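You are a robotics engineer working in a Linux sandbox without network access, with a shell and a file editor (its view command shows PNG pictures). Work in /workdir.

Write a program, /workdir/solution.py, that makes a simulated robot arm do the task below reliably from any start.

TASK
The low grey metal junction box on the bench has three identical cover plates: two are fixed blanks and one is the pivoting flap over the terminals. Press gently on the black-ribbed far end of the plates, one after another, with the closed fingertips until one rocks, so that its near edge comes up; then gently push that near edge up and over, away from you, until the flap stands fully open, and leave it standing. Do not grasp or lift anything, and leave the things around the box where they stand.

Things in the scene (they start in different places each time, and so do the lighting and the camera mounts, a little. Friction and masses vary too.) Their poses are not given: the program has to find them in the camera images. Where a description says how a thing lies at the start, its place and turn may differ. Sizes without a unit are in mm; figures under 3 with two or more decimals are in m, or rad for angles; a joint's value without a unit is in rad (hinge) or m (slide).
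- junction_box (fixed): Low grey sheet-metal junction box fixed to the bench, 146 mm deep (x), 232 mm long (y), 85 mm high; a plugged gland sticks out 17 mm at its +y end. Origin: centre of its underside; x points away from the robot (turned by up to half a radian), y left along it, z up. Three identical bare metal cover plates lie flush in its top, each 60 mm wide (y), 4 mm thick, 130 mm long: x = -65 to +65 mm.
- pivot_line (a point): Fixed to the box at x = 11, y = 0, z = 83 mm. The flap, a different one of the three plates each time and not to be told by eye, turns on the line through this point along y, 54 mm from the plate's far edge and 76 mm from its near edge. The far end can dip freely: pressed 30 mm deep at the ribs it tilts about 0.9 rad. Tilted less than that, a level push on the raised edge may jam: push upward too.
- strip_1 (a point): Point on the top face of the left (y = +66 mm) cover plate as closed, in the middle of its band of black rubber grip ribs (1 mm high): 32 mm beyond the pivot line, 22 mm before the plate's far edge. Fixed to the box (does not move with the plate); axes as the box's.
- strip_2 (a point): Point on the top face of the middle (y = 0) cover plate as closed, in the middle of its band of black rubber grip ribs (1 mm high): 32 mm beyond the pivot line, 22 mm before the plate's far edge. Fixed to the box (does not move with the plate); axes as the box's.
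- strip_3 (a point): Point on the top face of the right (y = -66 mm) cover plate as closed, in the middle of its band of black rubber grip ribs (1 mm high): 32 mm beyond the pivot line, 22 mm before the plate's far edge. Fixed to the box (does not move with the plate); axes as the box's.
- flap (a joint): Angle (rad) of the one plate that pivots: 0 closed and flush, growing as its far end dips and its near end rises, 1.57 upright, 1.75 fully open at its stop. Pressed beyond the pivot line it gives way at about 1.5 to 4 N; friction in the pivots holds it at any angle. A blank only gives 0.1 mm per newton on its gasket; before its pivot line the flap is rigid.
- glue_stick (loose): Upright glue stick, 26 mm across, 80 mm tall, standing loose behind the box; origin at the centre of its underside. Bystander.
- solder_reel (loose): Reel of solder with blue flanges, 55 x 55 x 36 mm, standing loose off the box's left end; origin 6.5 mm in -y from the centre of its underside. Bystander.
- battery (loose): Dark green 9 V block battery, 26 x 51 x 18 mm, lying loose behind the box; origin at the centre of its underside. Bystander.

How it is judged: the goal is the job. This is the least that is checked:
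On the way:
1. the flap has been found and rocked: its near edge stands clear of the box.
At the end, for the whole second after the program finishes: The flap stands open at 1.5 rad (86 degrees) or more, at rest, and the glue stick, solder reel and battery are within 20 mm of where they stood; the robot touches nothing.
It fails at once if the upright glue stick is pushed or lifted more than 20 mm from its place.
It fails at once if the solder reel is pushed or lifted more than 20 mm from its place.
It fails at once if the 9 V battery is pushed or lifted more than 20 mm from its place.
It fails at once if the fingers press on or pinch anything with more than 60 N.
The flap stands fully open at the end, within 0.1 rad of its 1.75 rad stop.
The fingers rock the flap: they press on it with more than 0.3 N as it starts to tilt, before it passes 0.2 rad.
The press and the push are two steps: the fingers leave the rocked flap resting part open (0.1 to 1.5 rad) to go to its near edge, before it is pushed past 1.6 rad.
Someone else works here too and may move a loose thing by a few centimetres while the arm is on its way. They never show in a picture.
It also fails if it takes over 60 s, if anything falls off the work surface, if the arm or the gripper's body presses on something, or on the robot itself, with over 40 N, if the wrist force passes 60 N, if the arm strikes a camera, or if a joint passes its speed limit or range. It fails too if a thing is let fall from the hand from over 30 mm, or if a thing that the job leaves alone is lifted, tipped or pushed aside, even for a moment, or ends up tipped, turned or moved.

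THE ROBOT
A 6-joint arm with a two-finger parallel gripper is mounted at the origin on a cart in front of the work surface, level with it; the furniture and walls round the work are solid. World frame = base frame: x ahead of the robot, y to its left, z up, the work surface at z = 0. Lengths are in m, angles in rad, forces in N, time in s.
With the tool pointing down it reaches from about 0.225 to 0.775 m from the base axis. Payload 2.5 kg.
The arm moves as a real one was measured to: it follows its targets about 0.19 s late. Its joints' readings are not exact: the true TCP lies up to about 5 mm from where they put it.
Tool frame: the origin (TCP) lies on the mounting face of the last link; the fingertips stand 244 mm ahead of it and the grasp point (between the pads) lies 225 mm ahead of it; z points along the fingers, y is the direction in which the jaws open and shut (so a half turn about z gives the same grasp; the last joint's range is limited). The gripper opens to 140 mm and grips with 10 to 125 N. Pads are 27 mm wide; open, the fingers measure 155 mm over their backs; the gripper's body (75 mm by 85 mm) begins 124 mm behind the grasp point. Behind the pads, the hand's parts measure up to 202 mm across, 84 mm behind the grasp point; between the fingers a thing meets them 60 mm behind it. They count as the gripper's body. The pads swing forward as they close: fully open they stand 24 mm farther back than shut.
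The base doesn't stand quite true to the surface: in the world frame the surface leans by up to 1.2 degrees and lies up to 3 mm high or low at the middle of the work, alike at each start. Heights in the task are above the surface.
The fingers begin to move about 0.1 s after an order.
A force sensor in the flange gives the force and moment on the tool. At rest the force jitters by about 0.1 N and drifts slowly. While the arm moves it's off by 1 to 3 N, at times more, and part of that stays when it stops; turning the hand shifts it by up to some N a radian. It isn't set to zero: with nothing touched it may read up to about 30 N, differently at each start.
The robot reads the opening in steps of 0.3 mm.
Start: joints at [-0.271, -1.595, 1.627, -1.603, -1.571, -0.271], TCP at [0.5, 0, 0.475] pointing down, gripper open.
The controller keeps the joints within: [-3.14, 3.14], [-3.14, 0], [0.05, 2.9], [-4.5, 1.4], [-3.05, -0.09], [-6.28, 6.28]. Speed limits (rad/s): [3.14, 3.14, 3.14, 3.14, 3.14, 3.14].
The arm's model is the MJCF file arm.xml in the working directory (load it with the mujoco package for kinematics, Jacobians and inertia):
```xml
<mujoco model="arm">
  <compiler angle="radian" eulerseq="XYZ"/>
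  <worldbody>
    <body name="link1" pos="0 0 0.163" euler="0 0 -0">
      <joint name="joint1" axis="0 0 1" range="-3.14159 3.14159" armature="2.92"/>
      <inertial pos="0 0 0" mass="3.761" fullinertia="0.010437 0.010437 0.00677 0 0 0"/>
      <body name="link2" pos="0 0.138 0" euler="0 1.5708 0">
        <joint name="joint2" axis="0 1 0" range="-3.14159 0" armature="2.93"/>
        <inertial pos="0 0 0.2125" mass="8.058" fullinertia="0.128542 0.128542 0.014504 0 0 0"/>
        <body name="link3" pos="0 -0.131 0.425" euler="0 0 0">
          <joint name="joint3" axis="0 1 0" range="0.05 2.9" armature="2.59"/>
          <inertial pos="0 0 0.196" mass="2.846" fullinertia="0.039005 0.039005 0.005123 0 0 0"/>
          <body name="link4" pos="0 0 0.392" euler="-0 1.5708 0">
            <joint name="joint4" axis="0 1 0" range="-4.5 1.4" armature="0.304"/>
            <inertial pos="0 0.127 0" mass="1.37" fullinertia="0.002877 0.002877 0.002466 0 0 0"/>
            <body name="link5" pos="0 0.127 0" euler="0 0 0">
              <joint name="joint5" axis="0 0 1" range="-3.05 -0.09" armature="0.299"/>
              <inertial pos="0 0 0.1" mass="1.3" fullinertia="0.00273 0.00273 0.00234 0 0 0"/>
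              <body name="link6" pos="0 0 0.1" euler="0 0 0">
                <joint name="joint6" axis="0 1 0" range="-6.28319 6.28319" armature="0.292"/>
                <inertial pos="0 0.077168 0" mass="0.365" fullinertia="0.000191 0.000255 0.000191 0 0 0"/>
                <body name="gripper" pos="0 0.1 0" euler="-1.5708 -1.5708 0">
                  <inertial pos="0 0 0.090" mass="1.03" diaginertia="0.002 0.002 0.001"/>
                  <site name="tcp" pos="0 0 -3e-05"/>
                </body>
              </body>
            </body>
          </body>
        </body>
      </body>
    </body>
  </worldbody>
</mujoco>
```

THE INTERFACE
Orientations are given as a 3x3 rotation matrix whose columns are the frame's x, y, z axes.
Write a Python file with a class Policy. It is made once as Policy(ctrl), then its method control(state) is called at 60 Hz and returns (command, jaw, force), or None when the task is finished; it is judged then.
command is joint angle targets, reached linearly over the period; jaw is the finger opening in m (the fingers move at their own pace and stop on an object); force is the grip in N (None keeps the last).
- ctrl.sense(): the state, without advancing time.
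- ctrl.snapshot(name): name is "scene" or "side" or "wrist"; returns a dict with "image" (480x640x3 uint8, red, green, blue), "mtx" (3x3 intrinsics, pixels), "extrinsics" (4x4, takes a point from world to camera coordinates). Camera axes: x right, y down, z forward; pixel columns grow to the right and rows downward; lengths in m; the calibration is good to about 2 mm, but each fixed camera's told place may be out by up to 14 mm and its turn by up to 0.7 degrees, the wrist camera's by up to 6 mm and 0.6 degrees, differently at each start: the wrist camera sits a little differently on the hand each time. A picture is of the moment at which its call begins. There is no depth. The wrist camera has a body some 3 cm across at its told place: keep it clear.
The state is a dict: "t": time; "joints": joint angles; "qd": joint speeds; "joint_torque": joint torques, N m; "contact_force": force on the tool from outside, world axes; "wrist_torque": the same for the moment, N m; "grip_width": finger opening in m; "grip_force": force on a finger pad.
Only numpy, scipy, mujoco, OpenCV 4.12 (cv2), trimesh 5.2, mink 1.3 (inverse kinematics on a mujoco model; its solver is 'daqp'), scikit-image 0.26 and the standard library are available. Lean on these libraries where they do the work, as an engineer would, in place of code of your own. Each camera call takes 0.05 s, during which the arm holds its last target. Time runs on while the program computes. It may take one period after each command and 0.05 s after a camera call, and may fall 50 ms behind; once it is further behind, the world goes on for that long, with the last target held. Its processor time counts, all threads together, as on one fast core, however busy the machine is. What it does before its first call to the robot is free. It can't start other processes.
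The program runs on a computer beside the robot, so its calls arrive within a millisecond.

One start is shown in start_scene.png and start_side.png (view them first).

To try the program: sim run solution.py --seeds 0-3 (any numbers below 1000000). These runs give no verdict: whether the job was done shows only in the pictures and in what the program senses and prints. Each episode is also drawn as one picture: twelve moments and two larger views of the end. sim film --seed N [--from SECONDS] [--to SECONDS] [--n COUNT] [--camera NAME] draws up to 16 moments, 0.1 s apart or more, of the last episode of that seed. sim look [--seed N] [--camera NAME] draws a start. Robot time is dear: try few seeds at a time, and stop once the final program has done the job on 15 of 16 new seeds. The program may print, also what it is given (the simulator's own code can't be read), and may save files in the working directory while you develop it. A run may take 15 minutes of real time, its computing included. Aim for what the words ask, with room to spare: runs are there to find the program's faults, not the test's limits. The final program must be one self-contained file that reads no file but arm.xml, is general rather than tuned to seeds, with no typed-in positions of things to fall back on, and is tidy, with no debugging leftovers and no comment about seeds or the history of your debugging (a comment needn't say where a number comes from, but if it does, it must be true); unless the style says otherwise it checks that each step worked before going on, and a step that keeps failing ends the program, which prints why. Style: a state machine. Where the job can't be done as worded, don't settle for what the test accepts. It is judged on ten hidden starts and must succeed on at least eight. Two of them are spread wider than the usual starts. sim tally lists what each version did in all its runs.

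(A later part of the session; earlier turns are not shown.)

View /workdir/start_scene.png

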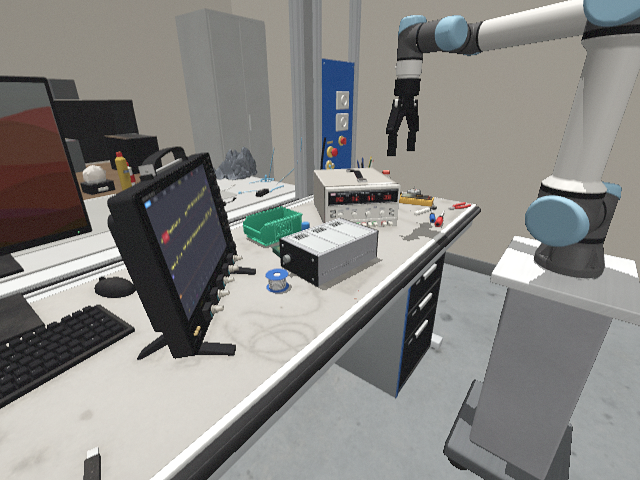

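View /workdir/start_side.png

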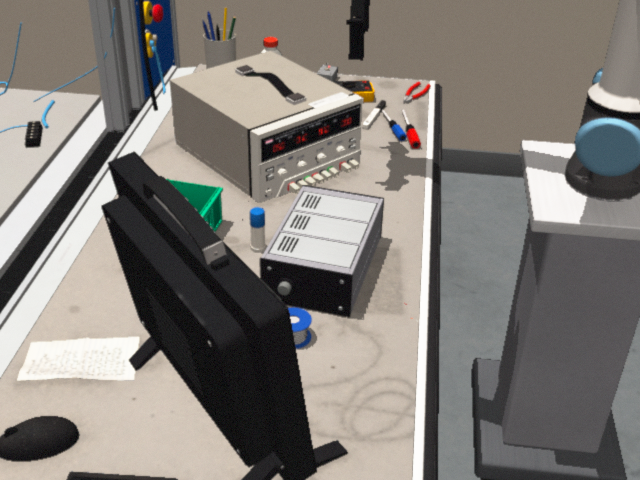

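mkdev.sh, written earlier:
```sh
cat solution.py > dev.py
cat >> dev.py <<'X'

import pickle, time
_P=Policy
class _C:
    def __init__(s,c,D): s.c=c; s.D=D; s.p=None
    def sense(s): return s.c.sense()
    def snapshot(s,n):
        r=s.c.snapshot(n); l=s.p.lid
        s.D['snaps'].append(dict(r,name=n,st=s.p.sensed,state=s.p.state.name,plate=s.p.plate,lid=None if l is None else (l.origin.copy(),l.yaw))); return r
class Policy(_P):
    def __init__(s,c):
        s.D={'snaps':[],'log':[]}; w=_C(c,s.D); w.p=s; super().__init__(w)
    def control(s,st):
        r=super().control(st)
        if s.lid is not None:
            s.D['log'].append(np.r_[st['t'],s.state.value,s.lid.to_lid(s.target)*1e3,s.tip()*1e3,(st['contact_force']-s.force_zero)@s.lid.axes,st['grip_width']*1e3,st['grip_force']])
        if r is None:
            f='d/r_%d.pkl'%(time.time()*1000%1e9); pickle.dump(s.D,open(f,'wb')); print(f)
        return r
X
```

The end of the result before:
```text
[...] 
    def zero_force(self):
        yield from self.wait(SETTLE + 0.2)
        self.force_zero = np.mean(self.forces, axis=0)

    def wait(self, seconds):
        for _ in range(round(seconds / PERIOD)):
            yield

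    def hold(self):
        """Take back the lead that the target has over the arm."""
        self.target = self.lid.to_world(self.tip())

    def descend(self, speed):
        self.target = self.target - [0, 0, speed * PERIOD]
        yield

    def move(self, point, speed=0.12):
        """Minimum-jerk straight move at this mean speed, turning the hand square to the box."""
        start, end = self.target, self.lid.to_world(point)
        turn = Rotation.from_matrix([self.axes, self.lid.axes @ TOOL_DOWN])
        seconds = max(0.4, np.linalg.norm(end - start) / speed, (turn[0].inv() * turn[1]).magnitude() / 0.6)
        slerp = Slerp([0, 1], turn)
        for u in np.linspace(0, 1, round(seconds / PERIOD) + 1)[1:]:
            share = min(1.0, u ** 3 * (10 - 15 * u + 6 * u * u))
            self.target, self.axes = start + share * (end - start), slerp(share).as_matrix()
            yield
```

```bash
cd /workdir; sim run solution.py --seeds 5000-5007
```

```text
seed 5000: ran (34.23 s, 0.75 s of it while the program computed)
  peaks (forces smoothed over 0.04 s; joint_speed as a share of its limit): {'wrist_N': 12.92, 'joint_speed': 0.47}
  printed:
      0.1 s LOCATE: box seen by the side camera (match 0.86)
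      3.2 s SURVEY: lid at [0.492 0.34  0.077], turned -0.56 rad (match 0.91)
      4.8 s ANCHOR: camera error [1.3 2.3 0. ] mm
      9.3 s PRESS: plate 1 is a blank
     13.3 s PRESS: plate 2 is a blank
     18.2 s PRESS: plate 3 gives way
     23.5 s CHECK_ROCKED: the flap rests at 1.09 rad
     31.1 s PUSH: the flap is at its stop
     32.9 s CHECK_OPEN: the flap stands open at 1.78 rad
seed 5001: ran (31.0 s, 0.73 s of it while the program computed)
  peaks (forces smoothed over 0.04 s; joint_speed as a share of its limit): {'wrist_N': 11.79, 'joint_speed': 0.46}
  printed:
      0.1 s LOCATE: box seen by the side camera (match 0.78)
      4.5 s SURVEY: lid at [0.484 0.344 0.079], turned -0.49 rad (match 0.92)
      5.7 s ANCHOR: camera error [-1.8 -3.1  0. ] mm
     10.6 s PRESS: plate 1 is a blank
     15.5 s PRESS: plate 2 gives way
     20.8 s CHECK_ROCKED: the flap rests at 1.00 rad
     27.9 s PUSH: the flap is at its stop
     29.6 s CHECK_OPEN: the flap stands open at 1.76 rad
seed 5002: ran (29.67 s, 0.76 s of it while the program computed)
  peaks (forces smoothed over 0.04 s; joint_speed as a share of its limit): {'wrist_N': 12.94, 'joint_speed': 0.41}
  printed:
      0.1 s LOCATE: box seen by the side camera (match 0.87)
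      3.1 s SURVEY: lid at [0.461 0.324 0.078], turned -0.29 rad (match 0.93)
      4.5 s ANCHOR: camera error [ 1.2 -3.5 -0.5] mm
      9.1 s PRESS: plate 1 is a blank
     14.1 s PRESS: plate 2 gives way
     19.4 s CHECK_ROCKED: the flap rests at 1.01 rad
     26.6 s PUSH: the flap is at its stop
     28.3 s CHECK_OPEN: the flap stands open at 1.76 rad
seed 5003: ran (35.51 s, 1.16 s of it while the program computed)
  peaks (forces smoothed over 0.04 s; joint_speed as a share of its limit): {'wrist_N': 12.17, 'joint_speed': 0.32}
  printed:
      0.1 s LOCATE: box seen by the side camera (match 0.69)
      4.1 s SURVEY: lid at [0.457 0.266 0.082], turned -0.06 rad (match 0.93)
      5.5 s ANCHOR: camera error [-3.8  2.9  0.9] mm
     10.8 s PRESS: plate 1 is a blank
     14.9 s PRESS: plate 2 is a blank
     19.9 s PRESS: plate 3 gives way
     25.2 s CHECK_ROCKED: the flap rests at 1.05 rad
     32.4 s PUSH: the flap is at its stop
     34.2 s CHECK_OPEN: the flap stands open at 1.78 rad
seed 5004: ran (34.48 s, 0.53 s of it while the program computed)
  peaks (forces smoothed over 0.04 s; joint_speed as a share of its limit): {'wrist_N': 12.6, 'joint_speed': 0.39}
  printed:
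      0.1 s LOCATE: box seen by the side camera (match 0.83)
      2.7 s SURVEY: lid at [0.466 0.269 0.084], turned -0.22 rad (match 0.93)
      4.1 s ANCHOR: camera error [-2.9 -2.2  0.5] mm
     10.1 s PRESS: plate 1 is a blank
     14.2 s PRESS: plate 2 is a blank
     19.2 s PRESS: plate 3 gives way
     24.4 s CHECK_ROCKED: the flap rests at 1.00 rad
     31.4 s PUSH: the flap is at its stop
     33.1 s CHECK_OPEN: the flap stands open at 1.77 rad
seed 5005: ran (34.84 s, 0.64 s of it while the program computed)
  peaks (forces smoothed over 0.04 s; joint_speed as a share of its limit): {'wrist_N': 12.03, 'joint_speed': 0.32}
  printed:
      0.1 s LOCATE: box seen by the side camera (match 0.72)
      3.2 s SURVEY: lid at [0.516 0.352 0.082], turned -0.11 rad (match 0.92)
      4.5 s ANCHOR: camera error [ 2.4 -2.7 -0.6] mm
     10.3 s PRESS: plate 1 is a blank
     14.5 s PRESS: plate 2 is a blank
     19.5 s PRESS: plate 3 gives way
     24.8 s CHECK_ROCKED: the flap rests at 1.00 rad
     31.8 s PUSH: the flap is at its stop
     33.5 s CHECK_OPEN: the flap stands open at 1.76 rad
seed 5006: ran (34.38 s, 0.62 s of it while the program computed)
  peaks (forces smoothed over 0.04 s; joint_speed as a share of its limit): {'wrist_N': 12.46, 'joint_speed': 0.33}
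  printed:
      0.1 s LOCATE: box seen by the side camera (match 0.82)
      3.2 s SURVEY: lid at [0.434 0.336 0.081], turned -0.05 rad (match 0.92)
      4.6 s ANCHOR: camera error [-4.4  2.   1. ] mm
      9.5 s PRESS: plate 1 is a blank
     13.6 s PRESS: plate 2 is a blank
     18.6 s PRESS: plate 3 gives way
     23.9 s CHECK_ROCKED: the flap rests at 1.07 rad
     31.3 s PUSH: the flap is at its stop
     33.0 s CHECK_OPEN: the flap stands open at 1.78 rad
seed 5007: ran (25.11 s, 0.54 s of it while the program computed)
  peaks (forces smoothed over 0.04 s; joint_speed as a share of its limit): {'wrist_N': 8.2, 'joint_speed': 0.29}
  printed:
      0.1 s LOCATE: box seen by the side camera (match 0.75)
      2.7 s SURVEY: lid at [0.466 0.301 0.08 ], turned 0.21 rad (match 0.93)
      4.1 s ANCHOR: camera error [-1.4  6.2  0. ] mm
      9.9 s PRESS: plate 1 gives way
     15.1 s CHECK_ROCKED: the flap rests at 0.97 rad
     22.1 s PUSH: the flap is at its stop
     23.8 s CHECK_OPEN: the flap stands open at 1.75 rad
seed 5000 drawn, picture: /workdir/pics/film_20_5000.png
seed 5001 drawn, picture: /workdir/pics/film_20_5001.png
seed 5002 drawn, picture: /workdir/pics/film_20_5002.png
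seed 5003 drawn, picture: /workdir/pics/film_20_5003.png
seed 5004 drawn, picture: /workdir/pics/film_20_5004.png
seed 5005 drawn, picture: /workdir/pics/film_20_5005.png
seed 5006 drawn, picture: /workdir/pics/film_20_5006.png
seed 5007 drawn, picture: /workdir/pics/film_20_5007.png
8 run
```

```bash
cd /workdir; sim run solution.py --seeds 5008-5015 | grep -E "ran|peaks|CHECK|LOCATE|back to|giving|gives|jam|resist|PUSH|fail"; python3 -c "
import cv2,numpy as np,glob
ims=[cv2.resize(cv2.imread(glob.glob(f'pics/film_*_{s}.png')[-1])[675:],None,fx=.55,fy=.55,interpolation=cv2.INTER_AREA) for s in range(5000,5016)]
ims+=[ims[0]*0]*2
cv2.imwrite('m.png',np.vstack([np.hstack(ims[i:i+3]) for i in range(0,18,3)]))"; sim tally; sim film --seed 5007 --from 8 --to 24 --n 16 --camera side
```

View /workdir/m.png

```text
seed 5008: ran (31.75 s, 0.7 s of it while the program computed)
  peaks (forces smoothed over 0.04 s; joint_speed as a share of its limit): {'wrist_N': 11.88, 'joint_speed': 0.32}
      0.1 s LOCATE: box seen by the side camera (match 0.80)
     16.5 s PRESS: plate 2 gives way
     21.7 s CHECK_ROCKED: the flap rests at 0.98 rad
     28.7 s PUSH: the flap is at its stop
     30.4 s CHECK_OPEN: the flap stands open at 1.76 rad
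seed 5009: ran (30.62 s, 0.56 s of it while the program computed)
  peaks (forces smoothed over 0.04 s; joint_speed as a share of its limit): {'wrist_N': 11.77, 'joint_speed': 0.31}
      0.1 s LOCATE: box seen by the side camera (match 0.83)
     15.3 s PRESS: plate 2 gives way
     20.5 s CHECK_ROCKED: the flap rests at 1.01 rad
     27.6 s PUSH: the flap is at its stop
     29.3 s CHECK_OPEN: the flap stands open at 1.77 rad
seed 5010: ran (30.57 s, 0.59 s of it while the program computed)
  peaks (forces smoothed over 0.04 s; joint_speed as a share of its limit): {'wrist_N': 12.24, 'joint_speed': 0.49}
      0.1 s LOCATE: box seen by the side camera (match 0.88)
     15.0 s PRESS: plate 2 gives way
     20.2 s CHECK_ROCKED: the flap rests at 1.03 rad
     27.5 s PUSH: the flap is at its stop
     29.2 s CHECK_OPEN: the flap stands open at 1.77 rad
seed 5011: ran (27.29 s, 0.72 s of it while the program computed)
  peaks (forces smoothed over 0.04 s; joint_speed as a share of its limit): {'wrist_N': 7.36, 'joint_speed': 0.3}
      0.1 s LOCATE: box seen by the side camera (match 0.79)
     11.8 s PRESS: plate 1 gives way
     17.1 s CHECK_ROCKED: the flap rests at 0.90 rad
     24.2 s PUSH: the flap is at its stop
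     25.9 s CHECK_OPEN: the flap stands open at 1.75 rad
seed 5012: ran (33.22 s, 0.61 s of it while the program computed)
  peaks (forces smoothed over 0.04 s; joint_speed as a share of its limit): {'wrist_N': 11.83, 'joint_speed': 0.35}
      0.1 s LOCATE: box seen by the side camera (match 0.82)
     17.4 s PRESS: plate 3 gives way
     22.6 s CHECK_ROCKED: the flap rests at 1.07 rad
     30.1 s PUSH: the flap is at its stop
     31.9 s CHECK_OPEN: the flap stands open at 1.77 rad
seed 5013: ran (36.25 s, 0.88 s of it while the program computed)
  peaks (forces smoothed over 0.04 s; joint_speed as a share of its limit): {'wrist_N': 12.54, 'joint_speed': 0.31}
      0.1 s LOCATE: box seen by the side camera (match 0.76)
     20.8 s PRESS: plate 3 gives way
     26.0 s CHECK_ROCKED: the flap rests at 1.03 rad
     33.2 s PUSH: the flap is at its stop
     34.9 s CHECK_OPEN: the flap stands open at 1.78 rad
seed 5014: ran (35.38 s, 0.89 s of it while the program computed)
  peaks (forces smoothed over 0.04 s; joint_speed as a share of its limit): {'wrist_N': 12.64, 'joint_speed': 0.34}
      0.1 s LOCATE: box seen by the side camera (match 0.74)
     20.1 s PRESS: plate 3 gives way
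     25.4 s CHECK_ROCKED: the flap rests at 1.01 rad
     32.3 s PUSH: the flap is at its stop
     34.0 s CHECK_OPEN: the flap stands open at 1.78 rad
seed 5015: ran (31.5 s, 0.62 s of it while the program computed)
  peaks (forces smoothed over 0.04 s; joint_speed as a share of its limit): {'wrist_N': 12.2, 'joint_speed': 0.46}
      0.1 s LOCATE: box seen by the side camera (match 0.89)
     16.3 s PRESS: plate 2 gives way
     21.6 s CHECK_ROCKED: the flap rests at 0.97 rad
     28.4 s PUSH: the flap is at its stop
     30.1 s CHECK_OPEN: the flap stands open at 1.77 rad
version 1, p0.py: 2 runs, on seeds 0-1; peak wrist force 0 N, highest fall 0 mm, largest shift of a thing to be left alone 0 mm
version 2, p1.py: 2 runs, on seeds 0-1; peak wrist force 1 N, highest fall 0 mm, largest shift of a thing to be left alone 0 mm
version 3, dev.py: 1 runs, on seeds 1; peak wrist force 1 N, highest fall 0 mm, largest shift of a thing to be left alone 0 mm
version 4, dev.py: 1 runs, on seeds 1; peak wrist force 10 N, highest fall 0 mm, largest shift of a thing to be left alone 0 mm
version 5, dev.py: 5 runs, on seeds 0,100,107,112,117; peak wrist force 12 N, highest fall 0 mm, largest shift of a thing to be left alone 0 mm
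version 6, fault.py: 1 runs, on seeds 2; peak wrist force 12 N, highest fall 0 mm, largest shift of a thing to be left alone 0 mm
version 7, solution.py as it stands: 16 runs, on seeds 5000-5015; peak wrist force 13 N, highest fall 0 mm, largest shift of a thing to be left alone 0 mm
picture: /workdir/pics/part_0_5007.png
```

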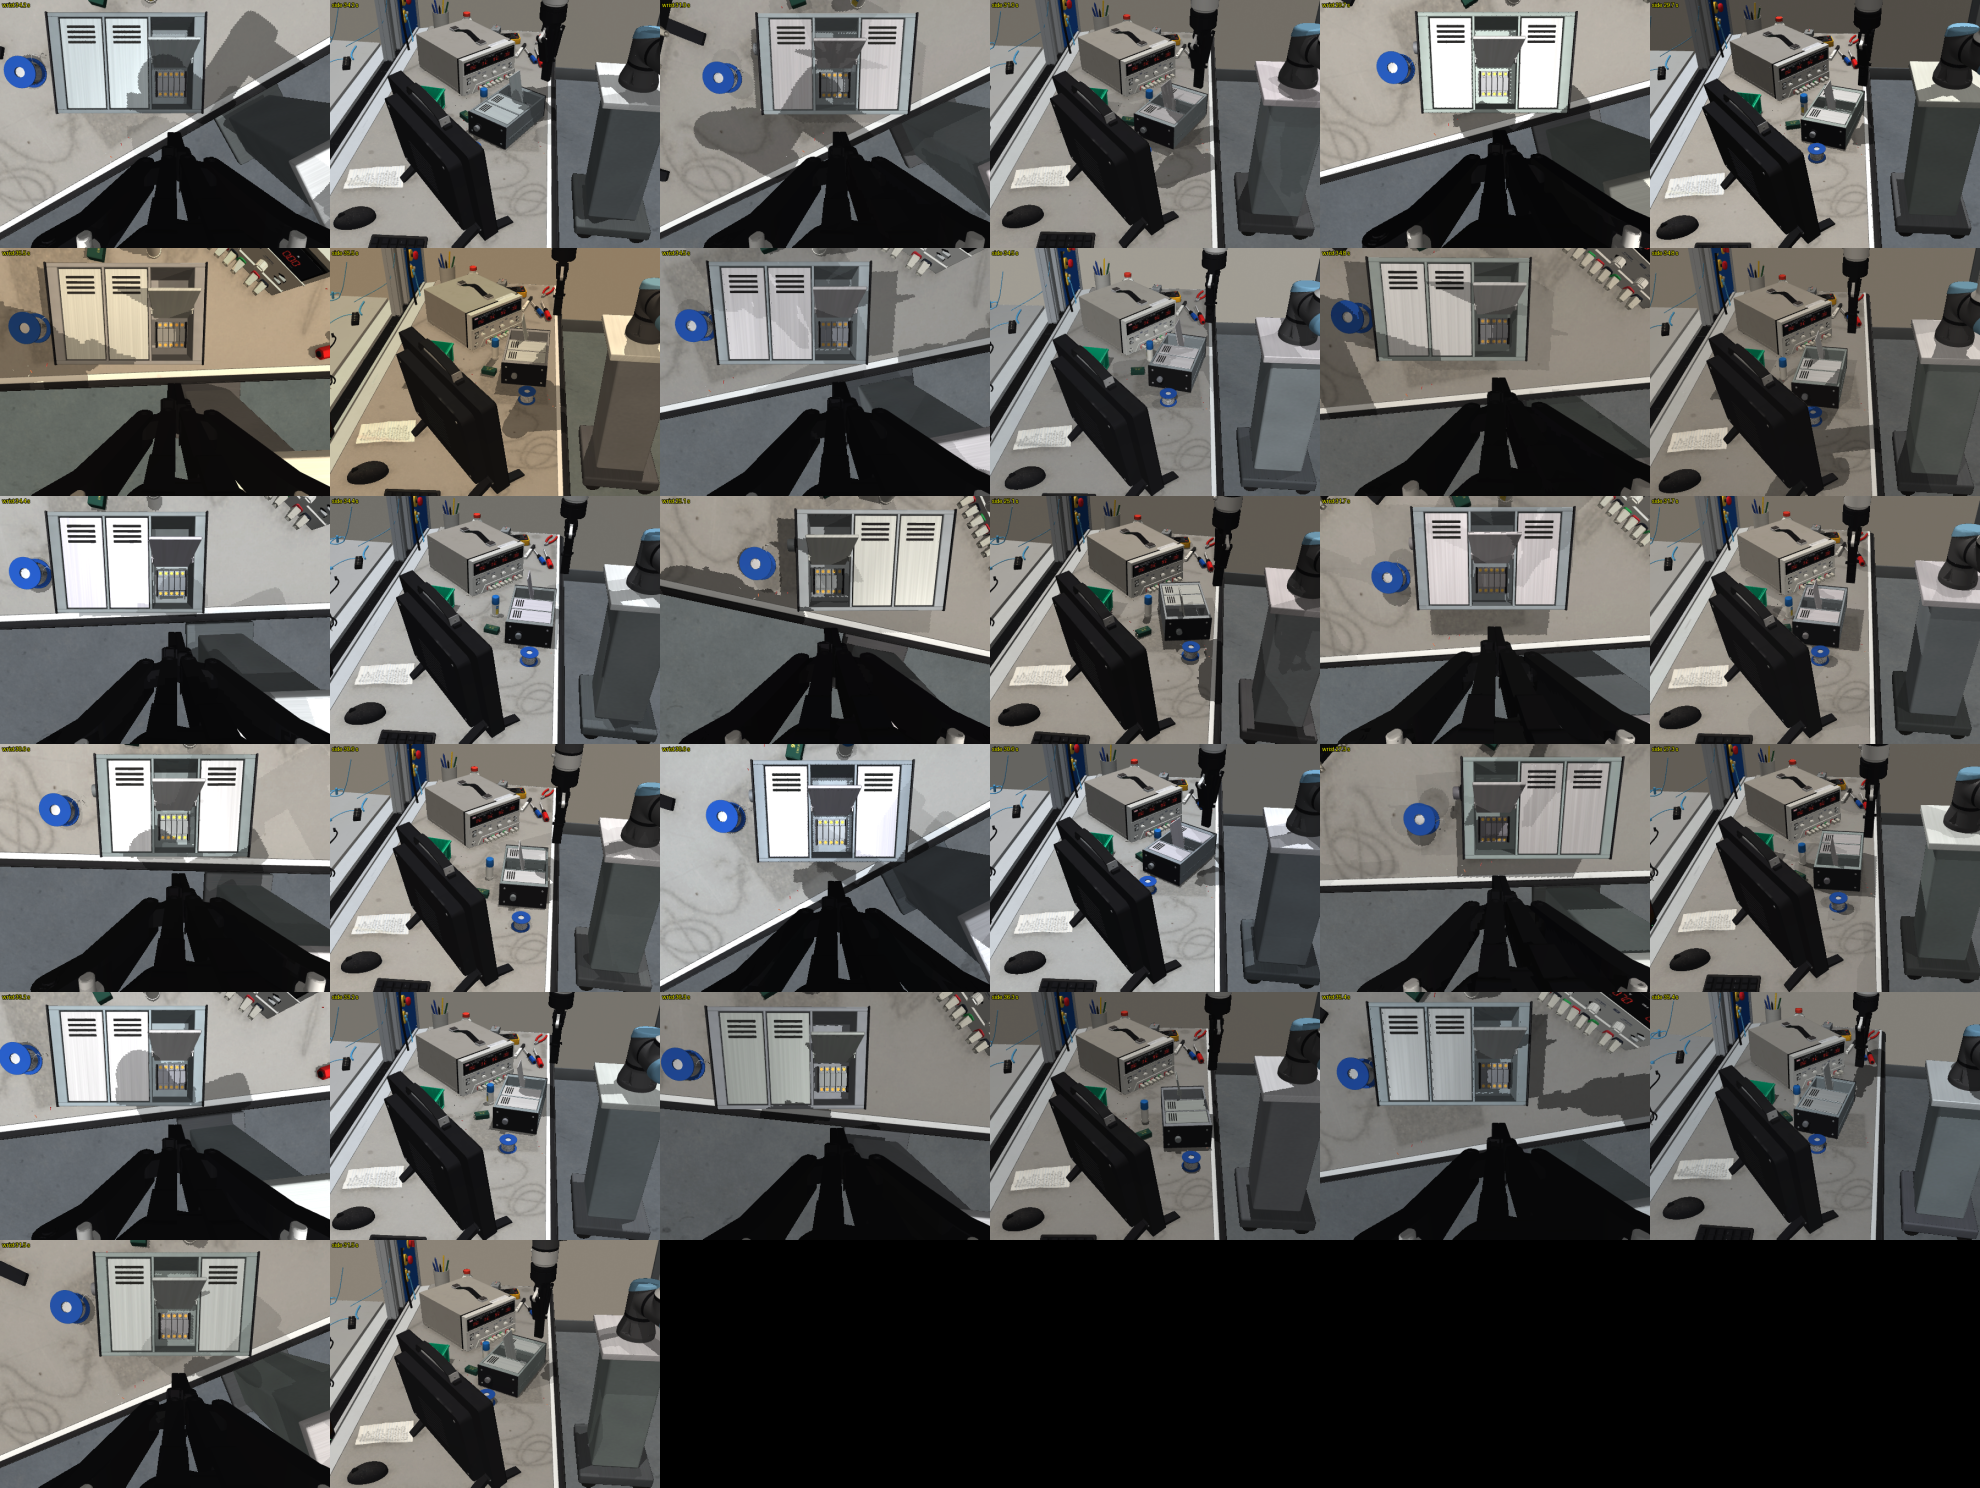

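View /workdir/pics/part_0_5007.png

```bash
cd /workdir; rm -rf d __pycache__ p0.py p1.py base.py r.py cal.py lg.py fl.py lk.py lk2.py lk3.py dev.py fault.py mkdev.sh m.png; grep -nE "dbg|seed|pickle" solution.py; ls
```

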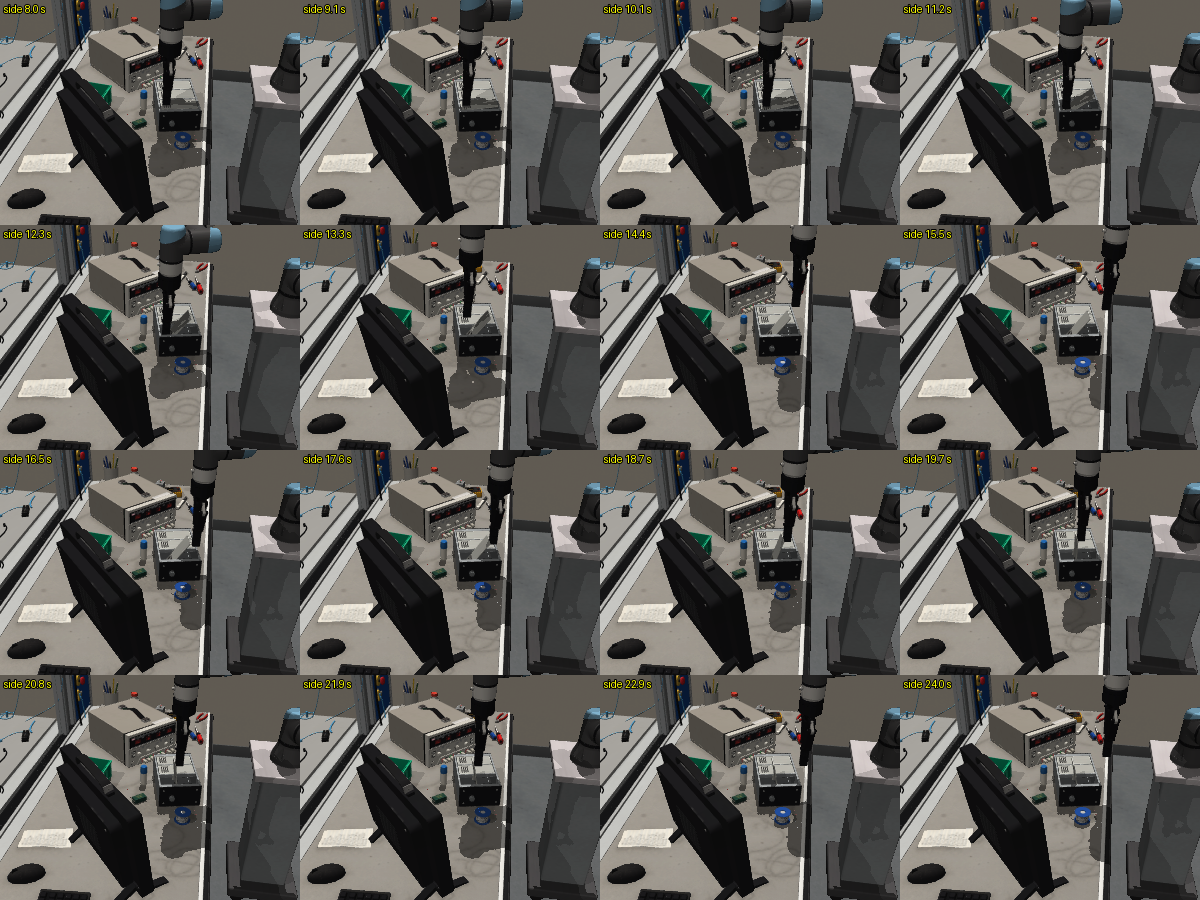

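```text
arm.xml
pics
solution.py
start_scene.png
start_side.png
```

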